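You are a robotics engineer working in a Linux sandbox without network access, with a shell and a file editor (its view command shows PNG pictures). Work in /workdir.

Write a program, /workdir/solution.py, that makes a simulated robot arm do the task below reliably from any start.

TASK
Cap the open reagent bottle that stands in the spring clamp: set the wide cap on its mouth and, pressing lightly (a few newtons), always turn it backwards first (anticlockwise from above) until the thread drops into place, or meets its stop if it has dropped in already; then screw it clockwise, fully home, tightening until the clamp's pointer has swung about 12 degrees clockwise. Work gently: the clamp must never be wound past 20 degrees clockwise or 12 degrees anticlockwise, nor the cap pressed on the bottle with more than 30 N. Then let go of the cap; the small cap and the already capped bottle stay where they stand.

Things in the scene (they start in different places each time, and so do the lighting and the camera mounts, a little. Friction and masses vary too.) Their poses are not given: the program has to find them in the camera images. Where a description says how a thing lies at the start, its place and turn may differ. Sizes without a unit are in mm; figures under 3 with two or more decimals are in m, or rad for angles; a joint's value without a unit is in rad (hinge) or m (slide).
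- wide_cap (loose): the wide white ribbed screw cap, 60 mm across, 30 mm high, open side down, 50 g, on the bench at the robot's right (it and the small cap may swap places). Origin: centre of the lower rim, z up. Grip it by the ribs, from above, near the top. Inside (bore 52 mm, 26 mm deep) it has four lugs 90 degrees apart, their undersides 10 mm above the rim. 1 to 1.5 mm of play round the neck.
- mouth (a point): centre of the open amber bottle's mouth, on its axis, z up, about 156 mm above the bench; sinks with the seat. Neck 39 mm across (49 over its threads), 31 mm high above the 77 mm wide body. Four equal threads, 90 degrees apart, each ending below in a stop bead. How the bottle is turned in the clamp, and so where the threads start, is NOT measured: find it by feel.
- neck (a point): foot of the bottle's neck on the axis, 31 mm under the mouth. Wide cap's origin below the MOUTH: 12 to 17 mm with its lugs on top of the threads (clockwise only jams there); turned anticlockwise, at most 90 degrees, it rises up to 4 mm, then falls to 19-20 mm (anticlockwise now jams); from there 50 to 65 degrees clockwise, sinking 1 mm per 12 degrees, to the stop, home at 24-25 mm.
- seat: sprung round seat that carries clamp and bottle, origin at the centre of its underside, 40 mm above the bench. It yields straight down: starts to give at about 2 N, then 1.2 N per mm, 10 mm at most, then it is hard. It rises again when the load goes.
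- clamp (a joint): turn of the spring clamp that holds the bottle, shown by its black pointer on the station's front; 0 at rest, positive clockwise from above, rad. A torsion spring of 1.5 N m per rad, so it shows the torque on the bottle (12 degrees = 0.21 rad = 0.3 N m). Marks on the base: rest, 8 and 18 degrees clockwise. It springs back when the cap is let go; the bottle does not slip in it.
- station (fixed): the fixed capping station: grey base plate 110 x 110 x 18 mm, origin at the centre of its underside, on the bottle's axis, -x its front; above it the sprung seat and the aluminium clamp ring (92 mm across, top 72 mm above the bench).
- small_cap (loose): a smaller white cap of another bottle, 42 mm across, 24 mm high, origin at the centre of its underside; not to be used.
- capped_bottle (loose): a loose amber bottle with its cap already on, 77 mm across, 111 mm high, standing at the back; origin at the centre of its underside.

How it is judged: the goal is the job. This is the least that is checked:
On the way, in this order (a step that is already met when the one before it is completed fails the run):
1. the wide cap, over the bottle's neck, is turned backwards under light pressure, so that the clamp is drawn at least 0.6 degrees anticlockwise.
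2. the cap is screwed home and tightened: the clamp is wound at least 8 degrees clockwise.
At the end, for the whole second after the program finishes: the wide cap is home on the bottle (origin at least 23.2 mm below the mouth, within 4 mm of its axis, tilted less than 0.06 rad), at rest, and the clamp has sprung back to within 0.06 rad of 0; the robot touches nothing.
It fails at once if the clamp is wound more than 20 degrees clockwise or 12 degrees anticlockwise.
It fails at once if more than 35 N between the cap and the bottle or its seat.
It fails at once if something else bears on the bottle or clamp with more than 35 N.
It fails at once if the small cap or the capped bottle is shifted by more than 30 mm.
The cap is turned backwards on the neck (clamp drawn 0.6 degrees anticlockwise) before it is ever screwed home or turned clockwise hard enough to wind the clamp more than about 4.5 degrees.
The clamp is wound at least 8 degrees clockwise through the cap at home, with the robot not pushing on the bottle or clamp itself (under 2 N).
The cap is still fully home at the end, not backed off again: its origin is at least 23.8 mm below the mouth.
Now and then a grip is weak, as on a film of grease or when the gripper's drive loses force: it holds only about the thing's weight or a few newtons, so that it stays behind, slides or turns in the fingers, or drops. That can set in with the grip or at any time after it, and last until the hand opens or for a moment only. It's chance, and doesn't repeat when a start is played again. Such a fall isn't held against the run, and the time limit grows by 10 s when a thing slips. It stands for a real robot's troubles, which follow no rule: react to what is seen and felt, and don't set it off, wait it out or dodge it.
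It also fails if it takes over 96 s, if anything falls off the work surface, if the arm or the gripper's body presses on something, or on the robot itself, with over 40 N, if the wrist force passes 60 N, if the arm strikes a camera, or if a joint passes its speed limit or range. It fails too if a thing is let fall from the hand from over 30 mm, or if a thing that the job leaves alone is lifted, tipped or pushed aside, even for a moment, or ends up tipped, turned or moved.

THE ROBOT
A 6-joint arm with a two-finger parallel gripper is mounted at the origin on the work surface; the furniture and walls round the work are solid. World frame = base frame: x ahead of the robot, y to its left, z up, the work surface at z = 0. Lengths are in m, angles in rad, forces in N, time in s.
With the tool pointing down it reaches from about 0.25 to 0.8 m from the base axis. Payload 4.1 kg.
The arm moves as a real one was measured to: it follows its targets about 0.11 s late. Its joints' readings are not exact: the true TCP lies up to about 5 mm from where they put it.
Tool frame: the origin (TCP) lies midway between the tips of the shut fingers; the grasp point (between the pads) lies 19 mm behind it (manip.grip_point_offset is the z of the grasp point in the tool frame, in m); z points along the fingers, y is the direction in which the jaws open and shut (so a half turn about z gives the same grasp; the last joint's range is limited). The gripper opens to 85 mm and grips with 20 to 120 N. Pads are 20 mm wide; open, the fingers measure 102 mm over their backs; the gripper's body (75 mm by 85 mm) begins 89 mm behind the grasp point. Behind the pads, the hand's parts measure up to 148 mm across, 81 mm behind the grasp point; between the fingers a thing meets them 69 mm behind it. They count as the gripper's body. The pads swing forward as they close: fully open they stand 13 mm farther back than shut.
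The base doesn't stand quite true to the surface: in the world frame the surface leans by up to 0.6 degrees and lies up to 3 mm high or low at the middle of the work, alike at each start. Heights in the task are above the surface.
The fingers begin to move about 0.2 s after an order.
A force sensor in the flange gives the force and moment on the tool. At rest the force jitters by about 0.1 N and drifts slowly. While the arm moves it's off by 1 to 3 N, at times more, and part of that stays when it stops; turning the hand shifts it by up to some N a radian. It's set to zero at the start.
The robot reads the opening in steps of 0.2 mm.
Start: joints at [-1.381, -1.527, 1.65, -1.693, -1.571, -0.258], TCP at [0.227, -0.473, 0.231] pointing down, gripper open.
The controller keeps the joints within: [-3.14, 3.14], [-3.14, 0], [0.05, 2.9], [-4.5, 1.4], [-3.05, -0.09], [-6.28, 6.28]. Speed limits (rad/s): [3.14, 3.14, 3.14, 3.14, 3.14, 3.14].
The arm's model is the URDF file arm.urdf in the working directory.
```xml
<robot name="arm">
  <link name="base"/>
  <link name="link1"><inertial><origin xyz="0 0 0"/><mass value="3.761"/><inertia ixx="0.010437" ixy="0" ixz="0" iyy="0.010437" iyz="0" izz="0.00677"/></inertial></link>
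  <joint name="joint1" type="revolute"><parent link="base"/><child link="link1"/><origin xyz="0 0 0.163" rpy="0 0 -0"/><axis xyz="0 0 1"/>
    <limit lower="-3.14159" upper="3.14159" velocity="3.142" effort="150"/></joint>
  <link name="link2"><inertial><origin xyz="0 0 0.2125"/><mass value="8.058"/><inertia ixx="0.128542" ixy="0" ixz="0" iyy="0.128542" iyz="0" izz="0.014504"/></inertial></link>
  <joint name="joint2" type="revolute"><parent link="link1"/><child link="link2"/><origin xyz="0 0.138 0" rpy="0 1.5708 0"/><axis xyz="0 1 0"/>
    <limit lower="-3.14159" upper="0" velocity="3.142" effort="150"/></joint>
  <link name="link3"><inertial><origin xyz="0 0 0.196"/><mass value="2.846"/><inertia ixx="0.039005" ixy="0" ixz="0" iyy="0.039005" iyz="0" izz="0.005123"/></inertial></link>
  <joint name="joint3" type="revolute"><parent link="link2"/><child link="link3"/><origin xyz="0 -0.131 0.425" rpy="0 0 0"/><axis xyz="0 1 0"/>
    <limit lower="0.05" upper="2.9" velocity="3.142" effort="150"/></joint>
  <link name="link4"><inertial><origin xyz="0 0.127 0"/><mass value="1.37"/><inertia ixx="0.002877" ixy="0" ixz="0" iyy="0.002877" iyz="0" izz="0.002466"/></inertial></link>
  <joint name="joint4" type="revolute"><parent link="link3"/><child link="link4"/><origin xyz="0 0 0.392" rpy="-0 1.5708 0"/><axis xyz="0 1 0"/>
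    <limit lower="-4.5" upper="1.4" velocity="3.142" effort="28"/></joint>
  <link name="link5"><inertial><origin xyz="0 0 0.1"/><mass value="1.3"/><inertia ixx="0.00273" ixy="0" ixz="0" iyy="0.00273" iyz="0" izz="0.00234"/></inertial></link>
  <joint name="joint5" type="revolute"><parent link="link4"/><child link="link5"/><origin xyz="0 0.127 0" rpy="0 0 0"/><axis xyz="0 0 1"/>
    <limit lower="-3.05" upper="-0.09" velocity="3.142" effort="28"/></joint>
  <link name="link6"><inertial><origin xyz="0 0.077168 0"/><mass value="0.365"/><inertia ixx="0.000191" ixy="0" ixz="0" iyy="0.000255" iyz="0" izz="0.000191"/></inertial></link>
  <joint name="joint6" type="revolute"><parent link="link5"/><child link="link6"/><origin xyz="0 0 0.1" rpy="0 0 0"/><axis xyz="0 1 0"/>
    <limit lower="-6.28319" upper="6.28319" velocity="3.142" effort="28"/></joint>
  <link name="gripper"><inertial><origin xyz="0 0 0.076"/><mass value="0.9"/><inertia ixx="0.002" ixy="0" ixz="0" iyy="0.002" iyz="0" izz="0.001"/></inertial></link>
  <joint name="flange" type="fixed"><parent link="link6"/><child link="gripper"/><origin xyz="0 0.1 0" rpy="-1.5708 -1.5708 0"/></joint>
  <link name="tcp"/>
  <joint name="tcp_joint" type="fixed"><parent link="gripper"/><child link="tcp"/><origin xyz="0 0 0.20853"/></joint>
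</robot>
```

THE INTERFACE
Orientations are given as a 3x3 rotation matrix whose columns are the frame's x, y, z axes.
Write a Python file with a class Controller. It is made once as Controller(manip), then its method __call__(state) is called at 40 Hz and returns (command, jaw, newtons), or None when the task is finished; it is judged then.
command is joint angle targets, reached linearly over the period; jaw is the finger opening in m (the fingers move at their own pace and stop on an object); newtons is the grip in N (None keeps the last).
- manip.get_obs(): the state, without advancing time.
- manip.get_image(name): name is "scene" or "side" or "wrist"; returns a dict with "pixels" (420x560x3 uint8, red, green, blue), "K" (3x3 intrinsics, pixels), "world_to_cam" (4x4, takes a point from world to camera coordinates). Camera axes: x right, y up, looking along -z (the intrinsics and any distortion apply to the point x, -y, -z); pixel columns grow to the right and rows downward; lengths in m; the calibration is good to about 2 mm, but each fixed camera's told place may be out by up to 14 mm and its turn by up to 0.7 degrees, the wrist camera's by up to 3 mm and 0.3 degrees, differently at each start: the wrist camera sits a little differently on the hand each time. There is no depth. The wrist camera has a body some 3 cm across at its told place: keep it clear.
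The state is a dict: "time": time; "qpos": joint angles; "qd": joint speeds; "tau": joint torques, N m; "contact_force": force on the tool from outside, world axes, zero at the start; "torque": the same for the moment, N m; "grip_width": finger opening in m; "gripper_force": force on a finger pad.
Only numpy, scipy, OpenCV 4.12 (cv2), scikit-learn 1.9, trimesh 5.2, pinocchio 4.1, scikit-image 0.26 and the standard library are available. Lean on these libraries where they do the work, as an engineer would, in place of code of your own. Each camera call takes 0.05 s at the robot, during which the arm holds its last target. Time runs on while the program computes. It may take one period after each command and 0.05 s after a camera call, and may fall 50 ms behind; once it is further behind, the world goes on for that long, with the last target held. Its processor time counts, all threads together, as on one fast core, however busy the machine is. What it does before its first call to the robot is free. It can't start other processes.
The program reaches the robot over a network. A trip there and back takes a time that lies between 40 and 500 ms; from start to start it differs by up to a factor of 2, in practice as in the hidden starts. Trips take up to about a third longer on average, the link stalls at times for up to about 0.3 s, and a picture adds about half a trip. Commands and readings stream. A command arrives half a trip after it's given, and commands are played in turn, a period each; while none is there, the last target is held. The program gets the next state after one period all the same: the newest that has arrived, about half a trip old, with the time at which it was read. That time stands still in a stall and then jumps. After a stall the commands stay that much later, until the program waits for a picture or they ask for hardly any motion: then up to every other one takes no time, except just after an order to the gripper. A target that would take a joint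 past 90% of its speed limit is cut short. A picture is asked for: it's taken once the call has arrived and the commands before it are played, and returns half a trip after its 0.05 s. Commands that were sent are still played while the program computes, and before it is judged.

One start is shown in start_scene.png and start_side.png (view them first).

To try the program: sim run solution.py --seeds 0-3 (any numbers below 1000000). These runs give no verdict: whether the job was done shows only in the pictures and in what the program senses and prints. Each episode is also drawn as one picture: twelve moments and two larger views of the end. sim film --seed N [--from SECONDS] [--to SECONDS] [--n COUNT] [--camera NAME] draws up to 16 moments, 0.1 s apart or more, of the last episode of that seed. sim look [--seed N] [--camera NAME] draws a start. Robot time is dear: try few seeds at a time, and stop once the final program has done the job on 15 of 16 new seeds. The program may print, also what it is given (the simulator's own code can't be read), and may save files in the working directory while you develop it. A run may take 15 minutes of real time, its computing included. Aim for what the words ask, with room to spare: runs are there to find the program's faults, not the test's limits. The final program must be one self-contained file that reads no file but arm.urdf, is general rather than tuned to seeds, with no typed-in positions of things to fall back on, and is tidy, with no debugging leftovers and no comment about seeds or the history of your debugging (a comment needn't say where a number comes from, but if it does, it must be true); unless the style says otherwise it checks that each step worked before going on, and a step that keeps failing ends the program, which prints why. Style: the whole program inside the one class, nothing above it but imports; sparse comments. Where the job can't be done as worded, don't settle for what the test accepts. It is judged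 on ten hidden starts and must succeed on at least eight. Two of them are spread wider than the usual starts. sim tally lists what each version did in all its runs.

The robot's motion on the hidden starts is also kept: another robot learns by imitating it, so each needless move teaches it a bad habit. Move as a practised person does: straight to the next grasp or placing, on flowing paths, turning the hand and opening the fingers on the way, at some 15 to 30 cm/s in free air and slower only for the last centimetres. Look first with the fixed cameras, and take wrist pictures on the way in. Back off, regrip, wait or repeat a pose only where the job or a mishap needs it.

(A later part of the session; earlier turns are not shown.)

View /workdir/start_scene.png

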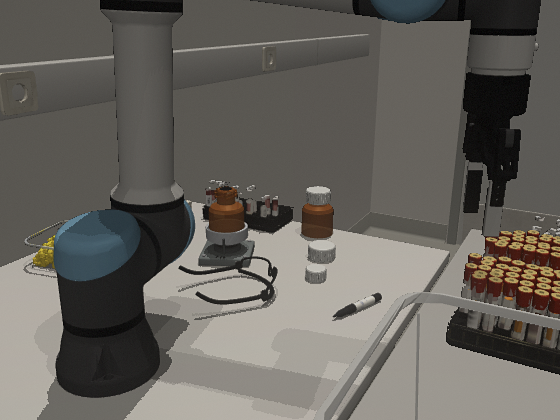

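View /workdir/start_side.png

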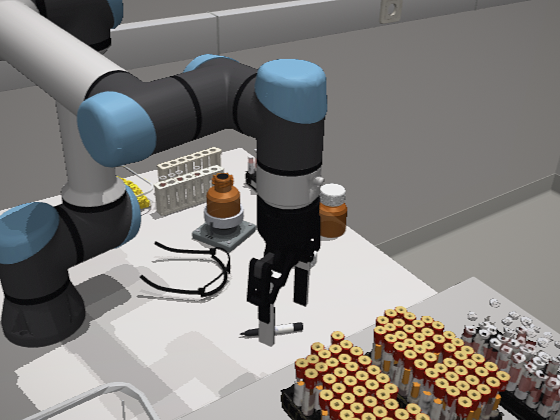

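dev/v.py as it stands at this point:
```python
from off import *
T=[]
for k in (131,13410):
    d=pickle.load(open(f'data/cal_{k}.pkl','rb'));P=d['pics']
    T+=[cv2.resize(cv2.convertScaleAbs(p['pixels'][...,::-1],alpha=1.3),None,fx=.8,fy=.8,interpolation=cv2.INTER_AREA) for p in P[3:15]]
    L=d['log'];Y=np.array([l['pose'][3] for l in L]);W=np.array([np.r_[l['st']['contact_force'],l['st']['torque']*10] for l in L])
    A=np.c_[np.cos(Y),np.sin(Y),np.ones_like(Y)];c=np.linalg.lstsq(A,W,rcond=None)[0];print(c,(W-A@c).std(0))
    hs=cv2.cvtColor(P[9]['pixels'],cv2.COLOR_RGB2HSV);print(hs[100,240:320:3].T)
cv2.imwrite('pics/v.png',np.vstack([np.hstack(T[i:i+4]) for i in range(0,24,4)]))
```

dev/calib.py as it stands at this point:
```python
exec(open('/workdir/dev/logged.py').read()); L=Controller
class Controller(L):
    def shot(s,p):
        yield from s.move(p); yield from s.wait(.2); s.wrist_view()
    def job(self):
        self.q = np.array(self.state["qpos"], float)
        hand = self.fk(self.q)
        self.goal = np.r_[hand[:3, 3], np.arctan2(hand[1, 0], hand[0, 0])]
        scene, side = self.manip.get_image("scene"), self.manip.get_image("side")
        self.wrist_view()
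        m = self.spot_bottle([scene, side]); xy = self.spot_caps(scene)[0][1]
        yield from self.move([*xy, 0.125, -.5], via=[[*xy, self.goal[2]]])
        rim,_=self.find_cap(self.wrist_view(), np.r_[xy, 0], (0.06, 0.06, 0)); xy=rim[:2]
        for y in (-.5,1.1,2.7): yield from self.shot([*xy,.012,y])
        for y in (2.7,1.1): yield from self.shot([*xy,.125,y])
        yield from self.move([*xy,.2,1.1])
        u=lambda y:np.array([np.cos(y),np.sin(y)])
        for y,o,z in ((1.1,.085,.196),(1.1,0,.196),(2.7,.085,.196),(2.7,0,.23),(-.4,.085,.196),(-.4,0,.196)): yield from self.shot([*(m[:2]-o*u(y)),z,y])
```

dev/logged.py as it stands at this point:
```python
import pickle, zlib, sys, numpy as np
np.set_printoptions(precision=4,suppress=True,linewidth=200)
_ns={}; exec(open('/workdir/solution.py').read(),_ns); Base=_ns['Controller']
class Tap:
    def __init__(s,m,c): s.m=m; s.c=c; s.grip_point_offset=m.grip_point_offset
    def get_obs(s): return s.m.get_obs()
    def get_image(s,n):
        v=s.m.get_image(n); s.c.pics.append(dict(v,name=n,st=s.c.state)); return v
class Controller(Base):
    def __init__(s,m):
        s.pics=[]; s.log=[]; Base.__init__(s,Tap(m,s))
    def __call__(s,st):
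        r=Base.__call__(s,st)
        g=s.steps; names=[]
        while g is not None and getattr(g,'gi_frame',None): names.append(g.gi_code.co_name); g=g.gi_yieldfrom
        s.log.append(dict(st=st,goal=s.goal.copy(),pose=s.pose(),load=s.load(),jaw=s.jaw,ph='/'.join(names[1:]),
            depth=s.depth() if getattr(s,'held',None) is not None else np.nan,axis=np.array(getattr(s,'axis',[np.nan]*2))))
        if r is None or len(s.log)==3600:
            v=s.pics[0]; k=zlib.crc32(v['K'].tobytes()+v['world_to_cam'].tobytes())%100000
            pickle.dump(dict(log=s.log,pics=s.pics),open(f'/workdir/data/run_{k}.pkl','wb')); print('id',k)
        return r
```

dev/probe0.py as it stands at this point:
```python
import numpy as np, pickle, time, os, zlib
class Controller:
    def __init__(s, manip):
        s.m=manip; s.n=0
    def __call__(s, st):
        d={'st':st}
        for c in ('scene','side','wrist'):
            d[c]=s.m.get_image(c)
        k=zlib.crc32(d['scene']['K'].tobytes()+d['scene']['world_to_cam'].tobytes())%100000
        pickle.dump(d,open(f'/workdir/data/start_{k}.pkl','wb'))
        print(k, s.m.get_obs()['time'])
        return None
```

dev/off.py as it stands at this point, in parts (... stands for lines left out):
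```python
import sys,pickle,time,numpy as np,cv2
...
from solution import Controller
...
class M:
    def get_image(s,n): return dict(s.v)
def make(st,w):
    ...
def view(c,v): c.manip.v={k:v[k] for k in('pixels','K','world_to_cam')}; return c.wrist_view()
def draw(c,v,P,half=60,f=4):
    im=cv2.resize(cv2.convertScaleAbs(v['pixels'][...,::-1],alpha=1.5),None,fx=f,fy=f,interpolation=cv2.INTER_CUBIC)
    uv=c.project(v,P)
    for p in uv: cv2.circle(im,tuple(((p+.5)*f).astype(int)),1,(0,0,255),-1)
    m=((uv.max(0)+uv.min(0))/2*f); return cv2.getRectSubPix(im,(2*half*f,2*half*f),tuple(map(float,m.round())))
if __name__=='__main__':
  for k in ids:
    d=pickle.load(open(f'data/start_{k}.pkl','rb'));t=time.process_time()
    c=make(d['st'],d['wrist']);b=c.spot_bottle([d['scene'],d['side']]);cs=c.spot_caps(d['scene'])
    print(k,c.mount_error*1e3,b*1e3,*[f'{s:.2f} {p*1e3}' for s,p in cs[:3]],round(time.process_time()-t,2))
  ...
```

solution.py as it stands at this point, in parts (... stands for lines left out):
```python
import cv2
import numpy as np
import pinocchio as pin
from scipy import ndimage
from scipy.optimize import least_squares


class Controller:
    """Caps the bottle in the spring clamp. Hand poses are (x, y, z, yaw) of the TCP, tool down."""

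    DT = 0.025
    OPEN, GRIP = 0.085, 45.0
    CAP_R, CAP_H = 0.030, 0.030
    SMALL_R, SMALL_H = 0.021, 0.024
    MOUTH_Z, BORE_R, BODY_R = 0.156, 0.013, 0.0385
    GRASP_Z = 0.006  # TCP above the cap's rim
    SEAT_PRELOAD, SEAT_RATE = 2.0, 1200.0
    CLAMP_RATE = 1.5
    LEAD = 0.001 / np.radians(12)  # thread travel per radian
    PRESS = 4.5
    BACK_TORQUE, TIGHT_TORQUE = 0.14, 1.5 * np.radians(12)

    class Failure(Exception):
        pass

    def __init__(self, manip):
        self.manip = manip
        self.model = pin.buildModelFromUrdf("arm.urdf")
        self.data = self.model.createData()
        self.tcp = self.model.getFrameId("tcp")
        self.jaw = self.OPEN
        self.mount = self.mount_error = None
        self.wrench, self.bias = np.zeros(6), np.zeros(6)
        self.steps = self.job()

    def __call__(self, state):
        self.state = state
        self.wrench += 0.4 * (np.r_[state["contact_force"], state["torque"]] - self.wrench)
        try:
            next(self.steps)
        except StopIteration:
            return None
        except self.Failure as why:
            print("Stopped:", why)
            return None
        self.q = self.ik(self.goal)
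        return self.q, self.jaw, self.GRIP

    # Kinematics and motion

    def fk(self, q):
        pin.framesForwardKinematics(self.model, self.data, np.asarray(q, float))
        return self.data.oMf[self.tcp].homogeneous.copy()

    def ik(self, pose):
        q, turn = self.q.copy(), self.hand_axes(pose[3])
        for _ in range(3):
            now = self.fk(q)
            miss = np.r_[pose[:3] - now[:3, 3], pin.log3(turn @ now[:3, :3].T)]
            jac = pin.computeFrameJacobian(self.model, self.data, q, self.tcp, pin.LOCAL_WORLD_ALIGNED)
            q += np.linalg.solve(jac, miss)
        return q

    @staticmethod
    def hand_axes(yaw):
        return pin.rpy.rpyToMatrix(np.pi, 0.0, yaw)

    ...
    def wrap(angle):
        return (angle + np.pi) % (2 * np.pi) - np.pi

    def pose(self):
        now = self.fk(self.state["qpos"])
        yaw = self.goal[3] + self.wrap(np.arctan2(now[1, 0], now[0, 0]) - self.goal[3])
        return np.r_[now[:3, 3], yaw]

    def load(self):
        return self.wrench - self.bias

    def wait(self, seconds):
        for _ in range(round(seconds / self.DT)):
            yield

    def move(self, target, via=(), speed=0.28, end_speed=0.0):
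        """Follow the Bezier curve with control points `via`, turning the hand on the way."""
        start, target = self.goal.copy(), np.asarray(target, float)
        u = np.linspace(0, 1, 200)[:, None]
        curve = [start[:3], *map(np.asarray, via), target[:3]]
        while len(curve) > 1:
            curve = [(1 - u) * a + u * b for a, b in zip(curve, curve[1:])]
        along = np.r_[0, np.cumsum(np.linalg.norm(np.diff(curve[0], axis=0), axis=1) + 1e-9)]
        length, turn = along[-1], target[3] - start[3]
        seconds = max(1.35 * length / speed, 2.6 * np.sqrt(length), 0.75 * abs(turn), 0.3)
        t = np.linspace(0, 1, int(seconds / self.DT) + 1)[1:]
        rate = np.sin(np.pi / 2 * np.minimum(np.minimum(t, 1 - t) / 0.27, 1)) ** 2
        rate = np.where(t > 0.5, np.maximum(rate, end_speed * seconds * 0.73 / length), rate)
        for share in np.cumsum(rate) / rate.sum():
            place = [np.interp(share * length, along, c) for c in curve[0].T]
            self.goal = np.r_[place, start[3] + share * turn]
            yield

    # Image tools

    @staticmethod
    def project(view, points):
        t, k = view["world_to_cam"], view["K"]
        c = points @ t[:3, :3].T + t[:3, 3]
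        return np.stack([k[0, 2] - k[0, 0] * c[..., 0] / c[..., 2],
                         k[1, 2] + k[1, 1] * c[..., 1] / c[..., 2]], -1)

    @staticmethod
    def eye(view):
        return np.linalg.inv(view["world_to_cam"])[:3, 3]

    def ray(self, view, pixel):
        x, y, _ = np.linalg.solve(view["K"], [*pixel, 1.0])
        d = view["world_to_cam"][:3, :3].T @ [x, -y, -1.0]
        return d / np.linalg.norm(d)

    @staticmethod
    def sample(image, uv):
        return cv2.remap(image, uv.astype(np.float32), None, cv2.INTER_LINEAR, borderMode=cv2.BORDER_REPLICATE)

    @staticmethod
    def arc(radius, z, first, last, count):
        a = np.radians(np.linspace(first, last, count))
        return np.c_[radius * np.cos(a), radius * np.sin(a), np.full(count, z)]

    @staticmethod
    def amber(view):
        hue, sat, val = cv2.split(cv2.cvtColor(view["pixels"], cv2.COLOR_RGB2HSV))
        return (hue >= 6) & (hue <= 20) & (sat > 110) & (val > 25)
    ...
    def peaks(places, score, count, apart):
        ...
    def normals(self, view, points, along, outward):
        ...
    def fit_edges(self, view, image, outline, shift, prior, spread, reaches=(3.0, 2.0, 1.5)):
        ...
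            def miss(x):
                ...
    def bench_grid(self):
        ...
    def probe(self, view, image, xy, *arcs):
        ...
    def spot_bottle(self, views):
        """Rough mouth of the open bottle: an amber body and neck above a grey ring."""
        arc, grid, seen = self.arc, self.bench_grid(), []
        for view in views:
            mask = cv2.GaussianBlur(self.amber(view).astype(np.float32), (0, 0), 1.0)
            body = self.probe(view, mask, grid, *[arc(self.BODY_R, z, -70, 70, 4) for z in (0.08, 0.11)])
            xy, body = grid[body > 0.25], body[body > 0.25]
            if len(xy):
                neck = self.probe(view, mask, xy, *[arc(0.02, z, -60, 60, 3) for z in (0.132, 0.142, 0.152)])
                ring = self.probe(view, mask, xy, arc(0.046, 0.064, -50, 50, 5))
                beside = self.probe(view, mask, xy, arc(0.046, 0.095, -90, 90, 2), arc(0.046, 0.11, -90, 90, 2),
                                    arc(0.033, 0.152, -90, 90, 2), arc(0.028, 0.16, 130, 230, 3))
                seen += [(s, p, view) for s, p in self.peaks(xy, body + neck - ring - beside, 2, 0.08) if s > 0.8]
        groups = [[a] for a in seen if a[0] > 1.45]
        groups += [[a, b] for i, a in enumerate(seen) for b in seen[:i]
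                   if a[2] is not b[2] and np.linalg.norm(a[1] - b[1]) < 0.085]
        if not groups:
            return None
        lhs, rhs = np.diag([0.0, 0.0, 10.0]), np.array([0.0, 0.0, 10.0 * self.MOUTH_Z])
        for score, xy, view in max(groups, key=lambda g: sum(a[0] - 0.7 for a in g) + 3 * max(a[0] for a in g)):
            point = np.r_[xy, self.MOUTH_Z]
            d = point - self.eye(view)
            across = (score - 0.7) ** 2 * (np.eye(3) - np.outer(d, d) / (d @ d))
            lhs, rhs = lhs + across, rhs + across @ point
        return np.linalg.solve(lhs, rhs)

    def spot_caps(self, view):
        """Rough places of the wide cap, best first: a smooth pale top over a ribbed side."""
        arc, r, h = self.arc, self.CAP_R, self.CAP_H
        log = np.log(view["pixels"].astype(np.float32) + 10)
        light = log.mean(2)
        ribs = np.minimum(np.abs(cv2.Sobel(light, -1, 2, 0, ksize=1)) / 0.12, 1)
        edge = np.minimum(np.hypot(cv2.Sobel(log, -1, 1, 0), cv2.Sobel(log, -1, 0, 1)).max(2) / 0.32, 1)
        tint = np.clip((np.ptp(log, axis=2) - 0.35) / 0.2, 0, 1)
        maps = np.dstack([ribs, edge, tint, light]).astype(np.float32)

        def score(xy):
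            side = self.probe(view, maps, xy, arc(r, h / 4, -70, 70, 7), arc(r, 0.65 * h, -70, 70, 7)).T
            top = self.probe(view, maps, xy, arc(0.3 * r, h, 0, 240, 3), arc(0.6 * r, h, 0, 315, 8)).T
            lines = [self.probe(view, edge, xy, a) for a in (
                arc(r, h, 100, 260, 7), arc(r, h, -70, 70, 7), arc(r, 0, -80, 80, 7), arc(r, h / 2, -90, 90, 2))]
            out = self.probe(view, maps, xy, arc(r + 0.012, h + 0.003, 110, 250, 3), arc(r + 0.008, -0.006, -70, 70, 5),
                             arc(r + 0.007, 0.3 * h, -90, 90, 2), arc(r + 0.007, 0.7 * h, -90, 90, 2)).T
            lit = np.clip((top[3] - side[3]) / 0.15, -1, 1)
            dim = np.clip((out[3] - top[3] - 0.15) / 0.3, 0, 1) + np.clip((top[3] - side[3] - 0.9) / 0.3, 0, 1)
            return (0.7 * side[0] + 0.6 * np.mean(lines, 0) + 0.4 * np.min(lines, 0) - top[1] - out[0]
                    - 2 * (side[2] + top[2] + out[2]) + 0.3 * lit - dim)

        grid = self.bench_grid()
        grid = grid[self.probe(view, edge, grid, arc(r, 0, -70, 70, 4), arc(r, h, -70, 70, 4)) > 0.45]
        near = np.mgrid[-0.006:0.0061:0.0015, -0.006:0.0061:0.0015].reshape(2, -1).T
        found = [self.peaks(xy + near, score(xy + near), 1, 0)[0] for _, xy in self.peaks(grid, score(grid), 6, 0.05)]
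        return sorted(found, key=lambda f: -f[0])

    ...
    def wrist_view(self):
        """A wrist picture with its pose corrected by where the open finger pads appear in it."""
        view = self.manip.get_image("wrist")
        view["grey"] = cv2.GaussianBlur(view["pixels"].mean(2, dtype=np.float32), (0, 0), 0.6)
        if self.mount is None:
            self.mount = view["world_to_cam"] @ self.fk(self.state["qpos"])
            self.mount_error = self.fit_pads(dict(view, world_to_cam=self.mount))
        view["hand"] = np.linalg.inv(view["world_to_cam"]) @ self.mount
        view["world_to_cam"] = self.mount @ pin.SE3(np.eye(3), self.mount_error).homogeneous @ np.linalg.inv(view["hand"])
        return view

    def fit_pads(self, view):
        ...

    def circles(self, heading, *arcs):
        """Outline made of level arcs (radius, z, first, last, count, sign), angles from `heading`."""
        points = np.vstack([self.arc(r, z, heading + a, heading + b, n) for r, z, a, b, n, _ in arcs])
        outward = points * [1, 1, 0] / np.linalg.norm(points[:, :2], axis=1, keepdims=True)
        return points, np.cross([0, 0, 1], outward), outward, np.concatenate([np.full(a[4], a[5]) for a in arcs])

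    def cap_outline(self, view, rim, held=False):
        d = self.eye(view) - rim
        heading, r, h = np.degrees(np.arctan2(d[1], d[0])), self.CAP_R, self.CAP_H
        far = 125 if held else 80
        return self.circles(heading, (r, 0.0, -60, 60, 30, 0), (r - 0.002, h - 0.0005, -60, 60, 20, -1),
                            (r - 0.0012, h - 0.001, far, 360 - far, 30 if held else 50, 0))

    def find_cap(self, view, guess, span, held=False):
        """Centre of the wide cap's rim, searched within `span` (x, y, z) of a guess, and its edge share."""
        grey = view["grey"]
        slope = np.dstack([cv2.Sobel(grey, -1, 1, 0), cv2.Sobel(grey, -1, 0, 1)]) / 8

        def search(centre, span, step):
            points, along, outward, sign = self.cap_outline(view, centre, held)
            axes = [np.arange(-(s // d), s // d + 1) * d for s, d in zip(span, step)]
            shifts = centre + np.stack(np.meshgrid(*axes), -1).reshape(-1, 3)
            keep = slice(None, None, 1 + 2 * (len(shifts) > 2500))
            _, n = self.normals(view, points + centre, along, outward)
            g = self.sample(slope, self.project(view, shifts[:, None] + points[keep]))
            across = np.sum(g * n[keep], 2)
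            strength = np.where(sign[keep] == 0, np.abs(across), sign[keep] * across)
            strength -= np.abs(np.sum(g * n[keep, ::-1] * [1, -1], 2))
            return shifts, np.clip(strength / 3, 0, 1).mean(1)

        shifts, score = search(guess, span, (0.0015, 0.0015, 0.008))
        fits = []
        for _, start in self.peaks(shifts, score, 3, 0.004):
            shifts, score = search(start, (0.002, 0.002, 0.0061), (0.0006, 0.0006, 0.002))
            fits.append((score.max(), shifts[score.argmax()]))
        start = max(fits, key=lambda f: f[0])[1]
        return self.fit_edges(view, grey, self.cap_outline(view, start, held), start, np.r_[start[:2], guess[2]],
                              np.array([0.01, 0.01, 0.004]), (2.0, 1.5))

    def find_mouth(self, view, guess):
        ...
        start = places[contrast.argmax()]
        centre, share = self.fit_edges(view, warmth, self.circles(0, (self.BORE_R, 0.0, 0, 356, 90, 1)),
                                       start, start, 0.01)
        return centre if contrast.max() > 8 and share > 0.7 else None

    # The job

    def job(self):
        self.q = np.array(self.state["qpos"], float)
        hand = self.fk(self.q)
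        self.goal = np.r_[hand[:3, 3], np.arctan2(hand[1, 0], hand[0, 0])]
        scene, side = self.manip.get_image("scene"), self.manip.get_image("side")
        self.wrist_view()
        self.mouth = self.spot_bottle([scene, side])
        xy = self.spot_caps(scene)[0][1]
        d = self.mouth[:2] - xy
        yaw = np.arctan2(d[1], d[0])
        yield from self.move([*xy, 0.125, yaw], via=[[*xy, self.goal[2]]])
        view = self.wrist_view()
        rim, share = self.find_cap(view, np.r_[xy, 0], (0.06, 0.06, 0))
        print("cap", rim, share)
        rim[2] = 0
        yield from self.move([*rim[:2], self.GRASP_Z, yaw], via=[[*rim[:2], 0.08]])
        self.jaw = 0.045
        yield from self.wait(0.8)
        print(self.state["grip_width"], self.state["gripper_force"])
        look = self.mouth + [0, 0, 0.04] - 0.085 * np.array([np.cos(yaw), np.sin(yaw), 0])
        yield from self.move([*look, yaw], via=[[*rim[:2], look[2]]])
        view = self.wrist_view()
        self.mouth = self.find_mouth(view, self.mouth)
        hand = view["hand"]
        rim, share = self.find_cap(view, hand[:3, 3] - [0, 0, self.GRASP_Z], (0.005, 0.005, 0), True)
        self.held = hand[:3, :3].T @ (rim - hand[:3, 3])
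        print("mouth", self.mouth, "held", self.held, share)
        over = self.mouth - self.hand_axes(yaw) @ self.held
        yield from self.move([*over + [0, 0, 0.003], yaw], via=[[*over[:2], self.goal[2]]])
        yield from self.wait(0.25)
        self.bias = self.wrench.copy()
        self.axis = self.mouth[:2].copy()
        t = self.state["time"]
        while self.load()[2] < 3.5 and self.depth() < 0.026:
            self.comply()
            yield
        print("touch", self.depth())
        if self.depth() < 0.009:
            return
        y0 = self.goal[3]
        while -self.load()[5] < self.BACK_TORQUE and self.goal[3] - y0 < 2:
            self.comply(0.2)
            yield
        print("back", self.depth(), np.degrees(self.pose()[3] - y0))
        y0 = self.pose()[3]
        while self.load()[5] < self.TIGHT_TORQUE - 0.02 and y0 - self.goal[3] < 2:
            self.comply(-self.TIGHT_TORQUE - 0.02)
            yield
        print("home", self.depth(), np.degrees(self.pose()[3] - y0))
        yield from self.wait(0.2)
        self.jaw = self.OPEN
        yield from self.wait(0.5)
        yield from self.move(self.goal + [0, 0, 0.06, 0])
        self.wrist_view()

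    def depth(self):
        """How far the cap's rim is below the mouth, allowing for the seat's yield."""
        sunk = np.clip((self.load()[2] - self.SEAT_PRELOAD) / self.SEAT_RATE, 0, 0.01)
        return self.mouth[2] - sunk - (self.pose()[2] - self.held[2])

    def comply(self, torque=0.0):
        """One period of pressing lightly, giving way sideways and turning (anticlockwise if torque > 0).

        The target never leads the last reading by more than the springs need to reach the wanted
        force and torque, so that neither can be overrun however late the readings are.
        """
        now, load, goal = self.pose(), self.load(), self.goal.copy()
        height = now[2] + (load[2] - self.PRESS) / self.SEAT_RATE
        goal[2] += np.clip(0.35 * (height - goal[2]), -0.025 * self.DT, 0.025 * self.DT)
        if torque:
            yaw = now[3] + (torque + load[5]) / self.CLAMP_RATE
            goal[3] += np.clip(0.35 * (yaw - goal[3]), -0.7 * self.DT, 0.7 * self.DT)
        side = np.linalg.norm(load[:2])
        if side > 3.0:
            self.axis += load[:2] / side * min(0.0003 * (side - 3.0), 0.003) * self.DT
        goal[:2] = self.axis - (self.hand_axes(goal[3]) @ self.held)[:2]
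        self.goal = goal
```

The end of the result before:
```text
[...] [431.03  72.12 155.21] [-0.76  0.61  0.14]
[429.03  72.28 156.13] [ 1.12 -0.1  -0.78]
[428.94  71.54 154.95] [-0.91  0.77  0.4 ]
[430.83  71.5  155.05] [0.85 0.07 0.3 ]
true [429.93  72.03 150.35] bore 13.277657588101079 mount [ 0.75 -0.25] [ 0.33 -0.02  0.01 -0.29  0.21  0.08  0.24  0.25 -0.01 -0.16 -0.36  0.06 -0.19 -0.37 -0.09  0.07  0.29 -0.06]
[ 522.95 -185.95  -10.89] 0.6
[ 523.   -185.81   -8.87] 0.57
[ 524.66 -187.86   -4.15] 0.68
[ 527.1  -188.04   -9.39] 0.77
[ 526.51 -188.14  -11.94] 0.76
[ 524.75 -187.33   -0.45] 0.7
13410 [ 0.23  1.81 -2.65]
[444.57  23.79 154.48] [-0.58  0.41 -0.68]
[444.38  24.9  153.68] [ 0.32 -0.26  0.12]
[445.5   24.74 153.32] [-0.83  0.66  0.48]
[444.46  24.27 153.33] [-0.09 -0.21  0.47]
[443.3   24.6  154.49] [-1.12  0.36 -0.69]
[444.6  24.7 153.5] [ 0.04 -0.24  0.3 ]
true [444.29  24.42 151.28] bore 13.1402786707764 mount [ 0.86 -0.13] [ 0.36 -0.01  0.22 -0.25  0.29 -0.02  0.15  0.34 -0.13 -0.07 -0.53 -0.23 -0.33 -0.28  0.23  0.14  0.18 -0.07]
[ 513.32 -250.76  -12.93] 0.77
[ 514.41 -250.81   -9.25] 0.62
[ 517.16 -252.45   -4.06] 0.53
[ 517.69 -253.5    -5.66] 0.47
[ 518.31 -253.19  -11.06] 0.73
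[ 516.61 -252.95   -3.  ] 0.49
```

```bash
cd /workdir; cat > dev/ba2.py <<'E'
from off import *
from scipy.optimize import least_squares
from scipy import ndimage
import pinocchio as pin
def sil(eye,centre,r,z,rho,a0,a1,n):
    d=eye-centre;h=np.degrees(np.arctan2(d[1],d[0]))
    p=Controller.arc(r-rho,z,h+a0,h+a1,n);o=p*[1,1,0]/(r-rho);t=np.cross([0,0,1],o)
    m=np.cross(t,p+centre-eye);m/=np.linalg.norm(m,axis=1,keepdims=True);m*=np.sign((m*o).sum(1))[:,None]
    return p+rho*m+centre,t,o
T=[]
for k in (131,13410):
    P=pickle.load(open(f'data/cal_{k}.pkl','rb'))['pics'];c=make(P[2]['st'],P[2])
    g=c.spot_bottle(P[:2]);V=[view(c,p) for p in P[9:15]];M=np.array([c.find_mouth(v,g) for v in V])
    def res(x):
        o=[]
        for v,m in zip(V,M):
            H=v['hand'];l=H[:3,:3].T@(c.eye(v)+(m-c.eye(v))*x[3]-H[:3,3])
            o.append((H[:3,:3]@(pin.exp3(np.r_[0,0,x[6]])@l+np.r_[x[4:6],0])+H[:3,3]-x[:3])*[1,1,.5]*1e3)
        return np.concatenate(o)
    r=least_squares(res,np.r_[M.mean(0),1,0,0,0]);x=r.x;print('true',x[:3]*1e3,'bore',x[3]*13,'mount',x[4:]*1e3,r.fun)
    E=pin.SE3(pin.exp3(np.r_[0,0,x[6]]),np.r_[x[4:6],0]).homogeneous
    V=[view(c,p) for p in P[3:9]]
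    for v in V: v['world_to_cam']=v['world_to_cam']@v['hand']@np.linalg.inv(E)@np.linalg.inv(v['hand'])
    C=np.array([c.find_cap(v,np.r_[V[1]['hand'][:2,3],0],(.01,.01,0))[0] for v in V])
    y=np.r_[(C[1,:2]+C[3,:2])/2,x[2]-.156,.0295,.029,.002]
    mod=lambda v,y:[np.vstack(a) for a in zip(sil(c.eye(v),y[:3],y[3],0,0,-55,55,40),sil(c.eye(v),y[:3],y[4],.03-y[5],y[5],85,275,80))]
    for reach in (3,2,1.5,1.5):
        Es=[]
        for v in V:
            p,t,o=mod(v,y);uv,n=c.normals(v,p,t,o);s=np.arange(-reach-1,reach+1.01,.125)
            sl=np.abs(8*ndimage.gaussian_filter1d(c.sample(v['grey'],uv[:,None]+s[:,None]*n[:,None]),4,axis=1,order=1))[:,8:-8];i=sl.argmax(1)
            Es.append((uv+s[8:-8][i,None]*n,n,np.clip(sl.max(1)/3,0,1)*(i>0)*(i<sl.shape[1]-1)))
        r=least_squares(lambda y:np.concatenate([w*((c.project(v,mod(v,y)[0])-e)*n).sum(1) for v,(e,n,w) in zip(V,Es)]+[[(y[5]-.002)*1e3]]),y,loss='cauchy',f_scale=.3,x_scale=1e-3);y=r.x
    print('cap',y*1e3,np.median(abs(r.fun)))
    T.append(np.hstack([draw(c,v,mod(v,y)[0],70,3) for v in (V[1],V[2],V[3],V[4])]))
cv2.imwrite('pics/v.png',np.vstack(T))
E
python dev/ba2.py
```

View /workdir/pics/v.png

```text
true [429.88  72.02 150.32] bore 13.279274206743315 mount [ 0.76  0.09 -8.2 ] [ 0.02  0.14  0.01  0.02  0.04  0.14  0.08 -0.06 -0.01 -0.01 -0.05  0.09 -0.04 -0.05 -0.14 -0.07 -0.03 -0.09]
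cap [ 524.88 -186.8    -3.53   29.58   27.76    3.23] 0.2421432689273702
true [444.48  24.27 151.37] bore 13.135360565256128 mount [ 0.85  0.23 -8.54] [ 0.03  0.14  0.37  0.08  0.14 -0.03  0.01  0.01 -0.21  0.07 -0.19 -0.38 -0.21  0.06  0.38  0.01 -0.16 -0.12]
cap [ 516.5  -252.12   -2.67   29.63   27.97    4.25] 0.19606909375830203
```

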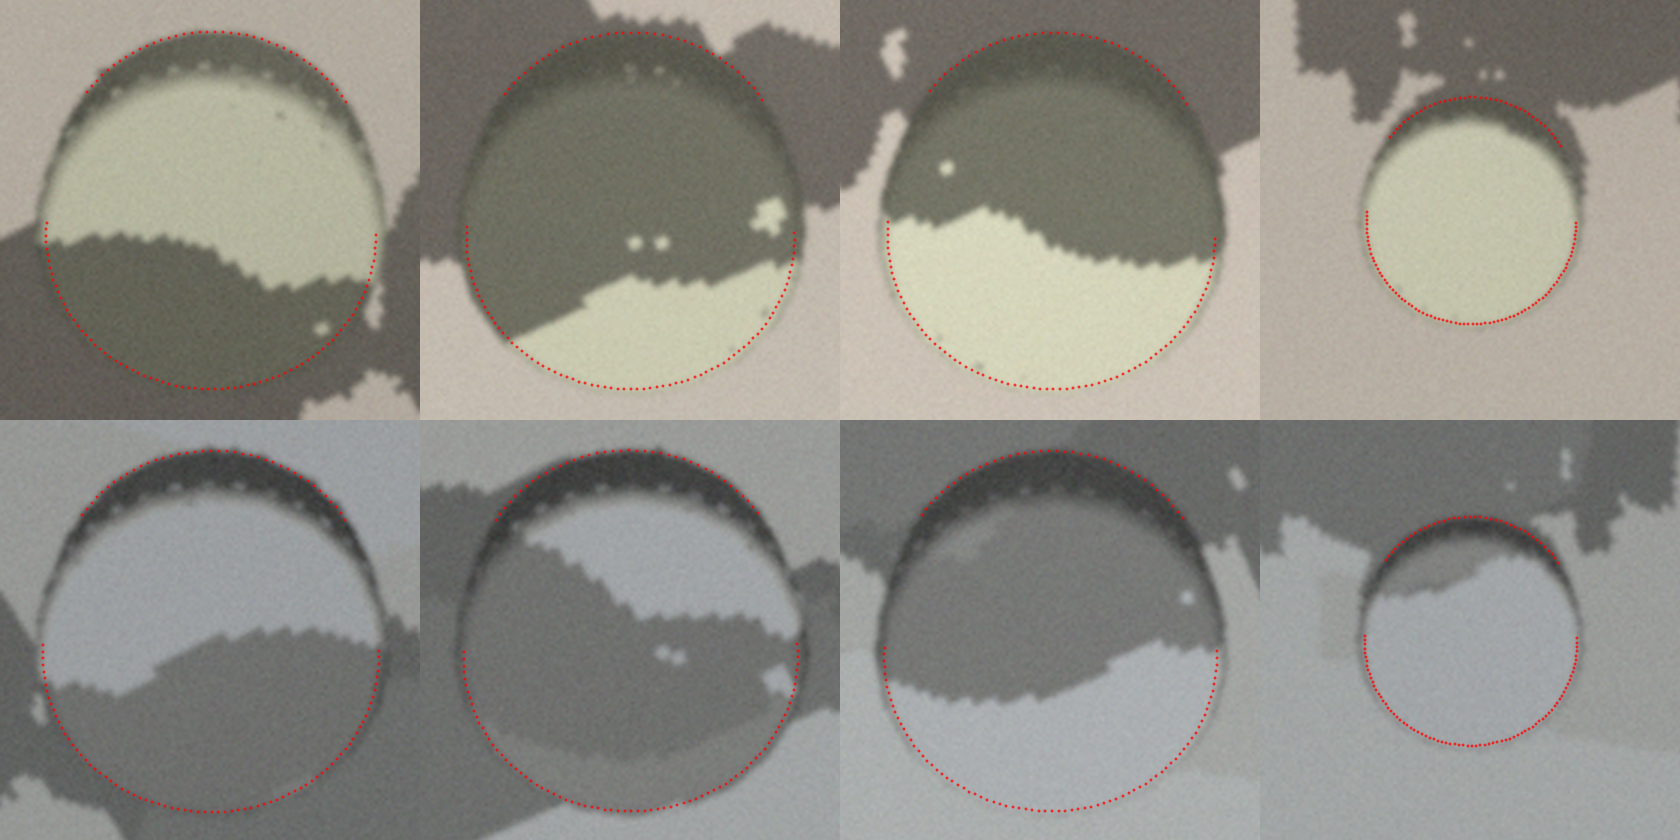

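```bash
cd /workdir; python - <<'E'
s=open('solution.py').read()
def rep(a,b):
    global s
    assert a in s,a
    s=s.replace(a,b)
def cut(a,b,new):
    global s
    i=s.index(a);j=s.index(b) if b else len(s)
    s=s[:i]+new+s[j:]
cut('    DT = 0.025','    # Kinematics','''    DT = 0.025
    OPEN, SHUT, GRIP = 0.085, 0.045, 32.0
    CAP_R, CAP_H = 0.030, 0.030
    SMALL_R, SMALL_H = 0.021, 0.024
    MOUTH_Z, BORE_R, BODY_R = 0.156, 0.0132, 0.0385
    GRASP_Z, LOOK_Z = 0.005, 0.125  # TCP above the cap's rim
    HAND_EYE_TWIST, HAND_EYE_SHIFT = -0.008, 0.0008  # about the tool's z, along its x
    SENSOR_ARM = 0.21
    SEAT_PRELOAD, SEAT_RATE, CLAMP_RATE = 2.0, 1200.0, 1.5
    PRESS, BACK_TORQUE, TIGHT_TORQUE = 4.5, 0.135, 0.3
    ON_THREADS, DROPPED, HOME = 0.012, 0.0195, 0.0245  # rim below the mouth

    class Failure(Exception):
        pass

    class Dropped(Exception):
        pass

    def __init__(self, manip):
        self.manip = manip
        self.model = pin.buildModelFromUrdf("arm.urdf")
        self.data = self.model.createData()
        self.tcp = self.model.getFrameId("tcp")
        self.jaw = self.OPEN
        self.goal = self.mount = self.mount_error = None
        self.mouth = self.axis = None
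        self.held = None  # centre of the gripped cap's rim in the tool frame
        self.wrench, self.zero, self.drift = np.zeros(6), np.zeros(6), np.zeros((2, 6))
        self.sweep = []
        self.steps = self.job()

    def __call__(self, state):
        self.state = state
        if self.goal is None:
            self.q = np.array(state["qpos"], float)
            hand = self.fk(self.q)
            self.goal = np.r_[hand[:3, 3], np.arctan2(hand[1, 0], hand[0, 0])]
        self.wrench += 0.4 * (np.r_[state["contact_force"], state["torque"]] - self.wrench)
        last = self.goal.copy()
        try:
            next(self.steps)
        except StopIteration:
            return None
        except self.Failure as why:
            print("Stopped:", why)
            return None
        self.step = self.goal - last
        self.q = self.ik(self.goal)
        return self.q, self.jaw, self.GRIP

''')
rep('''    def load(self):
        return self.wrench - self.bias

''','')
rep('''            self.goal = np.r_[place, start[3] + share * turn]
            yield
''','''            self.goal = np.r_[place, start[3] + share * turn]
            yield
            self.tare()
            self.check_hold()

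    def brake(self):
        step = self.step
        for share in np.linspace(1, 0, 8):
            self.goal = self.goal + share * step
            yield

    # Force sensing

    def load(self):
        yaw = self.pose()[3]
        return self.wrench - np.array([np.cos(yaw), np.sin(yaw)]) @ self.drift - self.zero

    def tare(self):
        self.sweep.append(np.r_[self.pose()[3], self.wrench])
        self.zero += 0.1 * self.load()

    def learn_drift(self):
        """The sensor's zero moves as a sinusoid of the hand's yaw; fit it to the readings in free air."""
        sweep = np.array(self.sweep)
        basis = np.c_[np.cos(sweep[:, 0]), np.sin(sweep[:, 0])]
        basis -= basis.mean(0)
        before = self.load()
        self.drift = np.linalg.solve(basis.T @ basis + 0.3 * np.eye(2), basis.T @ sweep[:, 1:])
        self.zero += self.load() - before

    def check_hold(self):
        if self.held is not None and self.state["grip_width"] < 2 * self.CAP_R - 0.009:
            raise self.Dropped
''')
rep('''        groups = [[a] for a in seen if a[0] > 1.45]
''','''        groups = [[a] for a in seen]
''')
rep('''    def spot_caps(self, view):
        """Rough places of the wide cap, best first: a smooth pale top over a ribbed side."""
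        arc, r, h = self.arc, self.CAP_R, self.CAP_H
''','''    def spot_amber(self, view):
        """Rough places where an amber bottle may be standing on the bench."""
        arc, grid, mask = self.arc, self.bench_grid(), self.amber(view).astype(np.float32)
        body = self.probe(view, mask, grid, *[arc(self.BODY_R, z, -70, 70, 4) for z in (0.005, 0.07)])
        score = body - self.probe(view, mask, grid, arc(self.BODY_R, -0.008, -40, 40, 3))
        return [xy for s, xy in self.peaks(grid, score, 2, 0.08) if s > 0.5]

    def spot_caps(self, view, r, h):
        """Scored rough places of a cap of this size, best first: a smooth pale top over a ribbed side."""
        arc = self.arc
''')
rep('''        view["world_to_cam"] = self.mount @ pin.SE3(np.eye(3), self.mount_error).homogeneous @ np.linalg.inv(view["hand"])
''','''        error = pin.SE3(pin.rpy.rpyToMatrix(0.0, 0.0, -self.HAND_EYE_TWIST), self.mount_error - [self.HAND_EYE_SHIFT, 0, 0])
        view["world_to_cam"] = self.mount @ error.homogeneous @ np.linalg.inv(view["hand"])
''')
cut('    def cap_outline','    def find_cap','''    def cap_outline(self, view, rim, shoulder=False):
        """The near side of the rim and the far side of the rounded top; the top's near side is blurred."""
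        d = self.eye(view) - rim
        arcs = [(0.0296, 0.0, -55, 55, 36, 0), (0.0278, 0.028, 115, 245, 36, 0)]
        if shoulder:
            arcs += [(0.028, 0.028, -70, 70, 24, -1), (0.0285, 0.027, 80, 105, 6, 0), (0.0285, 0.027, 255, 280, 6, 0)]
        return self.circles(np.degrees(np.arctan2(d[1], d[0])), *arcs)

''')
rep("def find_cap(self, view, guess, span, held=False):","def find_cap(self, view, guess, span):")
rep("self.cap_outline(view, centre, held)","self.cap_outline(view, centre, True)")
rep("self.cap_outline(view, start, held), start, np.r_[start[:2], guess[2]],\n                              np.array([0.01, 0.01, 0.004]), (2.0, 1.5))",
    "self.cap_outline(view, start), start, np.r_[start[:2], guess[2]],\n                              np.array([0.01, 0.01, 0.001 + span[2]]), (2.0, 1.5))")
rep("(0.0015, 0.0015, 0.008))","(0.0015, 0.0015, 0.004))")
rep("(0.002, 0.002, 0.0061), (0.0006, 0.0006, 0.002)","(0.002, 0.002, 0.0041), (0.0006, 0.0006, 0.002)")
cut('    # The job',None,'''    # The job

    def job(self):
        scene, side = self.manip.get_image("scene"), self.manip.get_image("side")
        self.wrist_view()
        self.mouth = self.spot_bottle([scene, side])
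        if self.mouth is None:
            raise self.Failure("the open bottle is not in sight")
        places = [xy for _, xy in self.spot_caps(scene, self.CAP_R, self.CAP_H)[:3]]
        self.obstacles = [(xy, self.BODY_R + 0.02, 0.056) for xy in [self.mouth[:2], *self.spot_amber(scene)]]
        self.obstacles += [(xy, self.SMALL_R + 0.013, 0.041) for _, xy in self.spot_caps(scene, self.SMALL_R, self.SMALL_H)[:3]
                           if np.linalg.norm(xy - places[0]) > 0.04]
        on_bottle = False
        for _ in range(4):
            try:
                if on_bottle:
                    yield from self.regrip()
                else:
                    yield from self.pick(places)
                    yield from self.set_on_bottle()
                yield from self.screw_on()
                yield from self.let_go()
                return
            except self.Dropped:
                print("The cap slipped out of the fingers")
                on_bottle, places = yield from self.look_for_cap()
        raise self.Failure("the cap keeps slipping out of the fingers")

    def yaw_towards_bottle(self, xy):
        d = self.mouth[:2] - xy
        return self.wrap(np.arctan2(d[1], d[0]) - np.pi / 4) + np.pi / 4

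    def grasp_yaw(self, xy):
        """As near as the fingers' clearance allows to the yaw at which the camera leads the way to the bottle."""
        turns = np.radians(np.arange(-90, 91, 5))
        yaws, cost = self.yaw_towards_bottle(xy) + turns, np.abs(turns + 0.05)
        jaws = np.c_[-np.sin(yaws), np.cos(yaws)]
        for place, radius, half_span in self.obstacles:
            nearest = xy + np.clip(jaws @ (place - xy), -half_span, half_span)[:, None] * jaws
            cost += 100 * np.maximum(0.025 + radius - np.linalg.norm(place - nearest, axis=1), 0)
        return yaws[cost.argmin()]

    def pick(self, places):
        for xy in places:
            yaw, height = self.grasp_yaw(xy), self.goal[2]
            far = np.linalg.norm(xy - self.goal[:2]) > 0.06
            via = [[*xy, max(height, 0.22)]] if height > 0.19 or not far else [[*self.goal[:2], 0.26], [*xy, 0.26]]
            yield from self.move([*xy, self.LOOK_Z, yaw], via if far else ())
            rim, share = self.find_cap(self.wrist_view(), np.r_[xy, 0.0], (0.06, 0.06, 0.0))
            print("cap", rim, share, yaw)
            if share > 0.5:
                break
        else:
            raise self.Failure("the wide cap is not to be found standing on the bench")
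        rim[2] = np.clip(rim[2], -0.004, 0.004)
        yield from self.move([*rim[:2], rim[2] + self.GRASP_Z, yaw], [[*rim[:2], 0.08]])
        self.learn_drift()
        yield from self.grip(np.array([0.0, 0.0, self.GRASP_Z]))

    def grip(self, held):
        for _ in range(3):
            self.jaw = self.SHUT
            for _ in range(round(1.3 / self.DT)):
                yield
                width = self.state["grip_width"]
                if width < 2 * self.CAP_R - 0.009:
                    raise self.Dropped
                if width < 2 * self.CAP_R + 0.002 and self.state["gripper_force"] > 0.6 * self.GRIP:
                    self.held = held
                    return
            yield from self.open_hand()
        raise self.Failure("the fingers do not get a firm grip on the cap")

    def open_hand(self):
        self.jaw, self.held = self.OPEN, None
        for _ in range(round(2.0 / self.DT)):
            yield
            if self.state["grip_width"] > 2 * self.CAP_R + 0.006:
                return
        raise self.Failure("the fingers do not open")

    def look_for_cap(self):
        """After a drop: whether the cap sits on the neck, and if not where on the bench it may be."""
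        self.jaw, self.held = self.OPEN, None
        lost = self.pose()
        yield from self.brake()
        if np.linalg.norm(lost[:2] - self.mouth[:2]) < 0.02:
            yield from self.move(np.r_[self.goal[:2], self.mouth[2] + 0.04, self.goal[3]])
            if self.cap_on_bottle() is not None:
                return True, []
        if lost[2] < 0.06:
            return False, [lost[:2]]
        yield from self.wait(0.5)
        found = [f for name in ("scene", "side") for f in self.spot_caps(self.manip.get_image(name), self.CAP_R, self.CAP_H)]
        return False, [xy for _, xy in sorted(found, key=lambda f: -f[0])[:3]]

    def cap_on_bottle(self):
        rim, share = self.find_cap(self.wrist_view(), self.mouth - [0, 0, 0.016], (0.006, 0.006, 0.0121))
        print("on bottle", (rim - self.mouth) * 1e3, share)
        return rim if share > 0.5 else None

    def set_on_bottle(self):
        yaw = self.yaw_towards_bottle(self.goal[:2])
        ahead = np.array([np.cos(yaw), np.sin(yaw), 0.0])
        for back in (0.0, 0.03, 0.06):
            look = self.mouth + [0, 0, 0.042 + back] - (0.085 + back / 2) * ahead
            yield from self.move([*look, yaw], [[*self.goal[:2], look[2]]])
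            view = self.wrist_view()
            mouth = self.find_mouth(view, self.mouth)
            if mouth is None:
                continue
            self.mouth, self.axis = mouth, mouth[:2].copy()
            axes, origin = view["hand"][:3, :3], view["hand"][:3, 3]
            rim, share = self.find_cap(view, origin + axes @ self.held, (0.006, 0.002, 0.0081))
            print("mouth", mouth, "held", axes.T @ (rim - origin) * 1e3, share)
            if share > 0.45:
                self.held = axes.T @ (rim - origin) * [1, 0, 1]
            over = mouth - self.hand_axes(yaw) @ self.held
            yield from self.move([*over + [0, 0, 0.003], yaw], [[*over[:2], self.goal[2]]], end_speed=0.025)
            if (yield from self.lower()):
                return
        raise self.Failure("the cap does not go over the bottle's neck" if self.axis is not None else "the mouth is not in sight")

    def lower(self):
        """Press the cap down on to the threads; if it catches above them, slide it round in a small spiral."""
        centre, angle, caught = self.axis.copy(), 0.0, False
        for _ in range(round(10.0 / self.DT)):
            depth, pressing = self.depth(), self.load()[2] > 3.0
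            if depth < -0.002 and not caught:
                self.tare()
            if depth > self.HOME or (pressing and depth > self.ON_THREADS - 0.0025):
                print("touch", depth, angle)
                return True
            if pressing:
                angle += self.DT * min(6.0, 22 / (angle + 1e-3))
                self.axis = centre + 0.00025 * angle * np.array([np.cos(angle), np.sin(angle)])
                caught = True
                if angle > 16:
                    break
            elif caught and self.load()[2] < 1.5:
                now = self.pose()
                self.axis, caught = now[:2] + (self.hand_axes(now[3]) @ self.held)[:2], False
            yield from self.comply()
        return False

    def depth(self):
        """How far the cap's rim is below the mouth, allowing for the seat's yield."""
        sunk = np.clip((self.load()[2] - self.SEAT_PRELOAD) / self.SEAT_RATE, 0, 0.01)
        return self.mouth[2] - sunk - (self.pose()[2] - self.held[2])

    def comply(self, torque=0.0):
        """One period of pressing lightly, giving way sideways and turning (anticlockwise if torque > 0).

        The target never leads the last reading by more than the springs need to reach the wanted
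        force and torque, so neither is overrun however late the readings come.
        """
        now, load, goal = self.pose(), self.load(), self.goal.copy()
        height = now[2] + (load[2] - self.PRESS) / self.SEAT_RATE
        goal[2] += np.clip(0.35 * (height - goal[2]), -0.025 * self.DT, 0.025 * self.DT)
        if torque:
            yaw = now[3] + (torque + load[5]) / self.CLAMP_RATE
            limit = self.DT * (0.25 if torque > 0 and load[2] < 2.0 else 0.7)
            goal[3] += np.clip(0.35 * (yaw - goal[3]), -limit, limit)
        if abs(load[5]) < 0.08:
            # Sideways force is read from the tilting moment, whose zero is steadier than the force's.
            side = np.array([-load[4], load[3]]) / self.SENSOR_ARM
            size = np.linalg.norm(side) + 1e-9
            self.axis = self.axis + side / size * np.clip(0.0004 * (size - 2.0), 0, 0.002) * self.DT
            # Drift changes the twist far more slowly than winding the clamp does.
            creep = 0.05 * abs(self.step[3])
            self.zero[5] += np.clip(load[5], -creep, creep)
        goal[:2] = self.axis - (self.hand_axes(goal[3]) @ self.held)[:2]
        self.goal = goal
        yield
        self.check_hold()

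    def turn(self, torque, most, deepest, least=0.0):
        """Turn until the clamp pushes back with `torque`.

        Returns "stop", "early" (met resistance within `least` radians) or "slip", and the angle turned.
        """
        way, start = np.sign(torque), self.pose()[3]
        free = 0.0
        for _ in range(round(14.0 / self.DT)):
            yield from self.comply(torque + way * 0.04)
            turned, resistance = way * (self.pose()[3] - start), -way * self.load()[5]
            if resistance < 0.09:
                free = turned
            if resistance > 0.11 and turned < least:
                return "early", turned
            if resistance > abs(torque):
                return "stop", turned
            winding = way < 0 and turned - free > abs(torque) / self.CLAMP_RATE + 0.15
            if winding or turned > most or self.depth() > deepest or self.state["gripper_force"] < 0.3 * self.GRIP:
                break
        return "slip", turned

    def screw_on(self):
        engaged, least, home_yaw = False, 0.0, self.goal[3]
        for _ in range(6):
            if not engaged:
                result, turned = yield from self.turn(self.BACK_TORQUE, np.radians(125), self.DROPPED + 0.006)
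                print("back", result, np.degrees(turned), self.depth())
                engaged, least = result == "stop", np.radians(40)
            if engaged:
                result, turned = yield from self.turn(-self.TIGHT_TORQUE, np.radians(105), self.HOME + 0.006, least)
                print("forward", result, np.degrees(turned), self.depth())
                if result == "stop" and self.depth() > self.HOME - 0.0045:
                    return
                engaged, least = result == "slip", 0.0
            if result == "slip":
                print("The cap slipped in the fingers")
                yield from self.regrip(home_yaw)
        raise self.Failure("the cap does not screw home")

    def regrip(self, yaw=None):
        """Take a fresh hold of the cap where it sits on the neck."""
        yield from self.open_hand()
        yaw = self.goal[3] if yaw is None else yaw
        yield from self.move([*self.mouth[:2], self.mouth[2] - self.DROPPED + self.GRASP_Z, yaw])
        rim = self.cap_on_bottle()
        if rim is None:
            rim = self.mouth - [0, 0, self.DROPPED]
        if abs(rim[2] + self.GRASP_Z - self.goal[2]) > 0.005:
            yield from self.move([*self.mouth[:2], rim[2] + self.GRASP_Z, yaw])
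        for _ in range(8):
            self.tare()
            yield
        self.axis = self.mouth[:2].copy()
        yield from self.grip(np.array([0.0, 0.0, self.goal[2] - rim[2]]))

    def let_go(self):
        yield from self.open_hand()
        yield from self.move(self.goal + [0, 0, 0.06, 0])
        rim = self.cap_on_bottle()
        if rim is None:
            raise self.Failure("the cap is not seen on the bottle")
''')
open('solution.py','w').write(s)
s=open('dev/logged.py').read()
rep("        r=Base.__call__(s,st)\n","        try: r=Base.__call__(s,st)\n        except Exception:\n            import traceback; traceback.print_exc(file=sys.stdout); r=None\n")
rep("np.array(getattr(s,'axis',[np.nan]*2))","np.array(s.axis if s.axis is not None else [np.nan]*2),zero=s.zero.copy()")
open('dev/logged.py','w').write(s)
E
cat > dev/v.py <<'E'
from off import *
for k in ids:
    d=pickle.load(open(f'data/start_{k}.pkl','rb'));t=time.process_time()
    c=make(d['st'],d['wrist']);b=c.spot_bottle([d['scene'],d['side']]);cs=c.spot_caps(d['scene'],.021,.024)
    print(k,b*1e3,*[f'{s:.2f} {p*1e3}' for s,p in cs[:3]],c.spot_amber(d['scene']),round(time.process_time()-t,2))
for k in (131,13410):
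    P=pickle.load(open(f'data/cal_{k}.pkl','rb'))['pics'];c=make(P[2]['st'],P[2])
    V=[view(c,p) for p in P[3:9]]
    for v in V:
        near=v['hand'][2,3]<.05
        p,s=c.find_cap(v,np.r_[V[1]['hand'][:2,3],0],(.006,.006,.0081) if near else (.06,.06,0));print(near,p*1e3,s)
    print('false',[c.find_cap(V[0],np.r_[V[1]['hand'][:2,3]+o,0],(.04,.04,0))[1] for o in ([.1,0],[-.1,0],[0,.1],[-.08,.08],[0,-.1])])
for k in (93036,25868):
    d=pickle.load(open(f'data/run_{k}.pkl','rb'));P=d['pics'];c=make(P[2]['st'],P[2])
    v=view(c,P[3]);print(c.find_cap(v,np.r_[v['hand'][:2,3],0],(.06,.06,0)))
    v=view(c,P[4]);h=v['hand'];p,s=c.find_cap(v,h[:3,3]-[0,0,.006],(.005,.005,0.0081));m=c.find_mouth(v,c.spot_bottle(P[:2]));print(h[:3,:3].T@(p-h[:3,3])*1e3,s,m*1e3)
    v=view(c,P[5]);p,s=c.find_cap(v,m-[0,0,.016],(.006,.006,.0121));print((p-m)*1e3,s)
E
python dev/v.py
```

```text
93036 [413.57  38.52 156.66] 1.12 [ 670.  -203.5] 1.02 [443.5 -91.5] 0.98 [633.5 313.5] [array([0.58, 0.15]), array([ 0.68, -0.05])] 0.33
131 [431.42  66.1  155.65] 1.51 [ 423.5 -156.5] 0.94 [ 531.5 -175. ] 0.88 [461.5  80. ] [array([ 0.67, -0.03]), array([0.57, 0.17])] 0.29
25868 [426.12 125.37 155.53] 1.54 [ 470. -193.] 1.12 [ 608.5 -266.5] 0.89 [480. -40.] [array([0.55, 0.22]), array([ 0.66, -0.02])] 0.35
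6201 [499.45 130.95 154.98] 1.21 [ 612. -235.] 0.97 [437. -93.] 0.83 [ 323.5 -261.5] [array([0.64, 0.25]), array([ 0.66, -0.01])] 0.3
33516 [499.37 108.71 155.38] 1.41 [ 585. -202.] 1.08 [ 450. -150.] 0.89 [335.   76.5] [array([0.64, 0.22]), array([ 0.66, -0.03])] 0.32
40032 [472.75  30.72 156.18] 1.53 [ 610.  -206.5] 1.21 [495.  -93.5] 0.94 [428.5 116. ] [array([0.62, 0.13]), array([ 0.66, -0.02])] 0.33
13410 [463.4   46.34 156.15] 1.57 [ 488.5 -106.5] 1.10 [ 555.  -241.5] 0.97 [436.5 128.5] [array([0.6 , 0.14]), array([0.71, 0.01])] 0.32
6241 [485.16 116.05 156.13] 1.58 [ 420.  -241.5] 1.09 [ 601.5 -136.5] 0.86 [331.5 115. ] [array([0.64, 0.22]), array([ 0.65, -0.03])] 0.33
59890 [455.69 177.9  155.96] 1.46 [ 653. -212.] 1.12 [ 518.  -238.5] 1.02 [432.   88.5] [array([ 0.69, -0.03]), array([ 0.58, -0.45])] 0.29
59932 [441.26 -53.74 156.2 ] 1.51 [ 475.  -156.5] 1.07 [ 673.5 -208.5] 0.93 [ 337. -248.] [array([0.6 , 0.03]), array([ 0.7 , -0.01])] 0.29
51944 [470.66  64.87 156.93] 1.45 [ 693.  -193.5] 1.05 [ 593.5 -143.5] 1.00 [435.  148.5] [array([0.65, 0.17]), array([0.72, 0.01])] 0.29
98606 [446.26  80.81 155.5 ] 1.14 [ 548. -285.] 1.11 [ 606.5 -198.5] 0.87 [ 293.5 -253.5] [array([0.55, 0.15]), array([ 0.59, -0.02])] 0.32
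False [ 524.76 -186.52   -4.36] 0.8333333333333334
True [ 524.72 -186.66   -4.55] 0.8333333333333334
True [ 524.8  -186.83   -4.12] 0.7777777777777778
True [ 524.93 -186.97   -4.07] 0.9722222222222222
False [ 524.31 -186.94   -3.43] 0.8333333333333334
False [ 524.69 -186.9    -4.93] 0.9444444444444444
false [np.float64(0.06944444444444445), np.float64(0.375), np.float64(0.2777777777777778), np.float64(0.3333333333333333), np.float64(0.1527777777777778)]
False [ 515.8  -251.61   -5.46] 0.9861111111111112
True [ 516.34 -251.96   -4.05] 0.9444444444444444
True [ 516.83 -251.96   -1.56] 0.7361111111111112
True [ 516.69 -252.29   -3.57] 0.9583333333333334
False [ 516.43 -252.28   -3.63] 0.8472222222222222
False [ 516.54 -251.4     2.59] 0.6666666666666666
false [np.float64(0.16666666666666666), np.float64(0.3194444444444444), np.float64(0.2916666666666667), np.float64(0.2222222222222222), np.float64(0.1527777777777778)]
(array([ 0.43, -0.1 , -0.01]), np.float64(0.7361111111111112))
[ 2.88 -0.25  9.34] 0.9027777777777778 [420.91  49.37 149.82]
[ -0.5    0.7  -20.38] 0.7916666666666666
(array([ 0.6 , -0.27, -0.  ]), np.float64(1.0))
[2.4  0.23 8.74] 0.875 [417.92 106.54 151.37]
[ -0.75  -0.22 -25.22] 0.8611111111111112
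```

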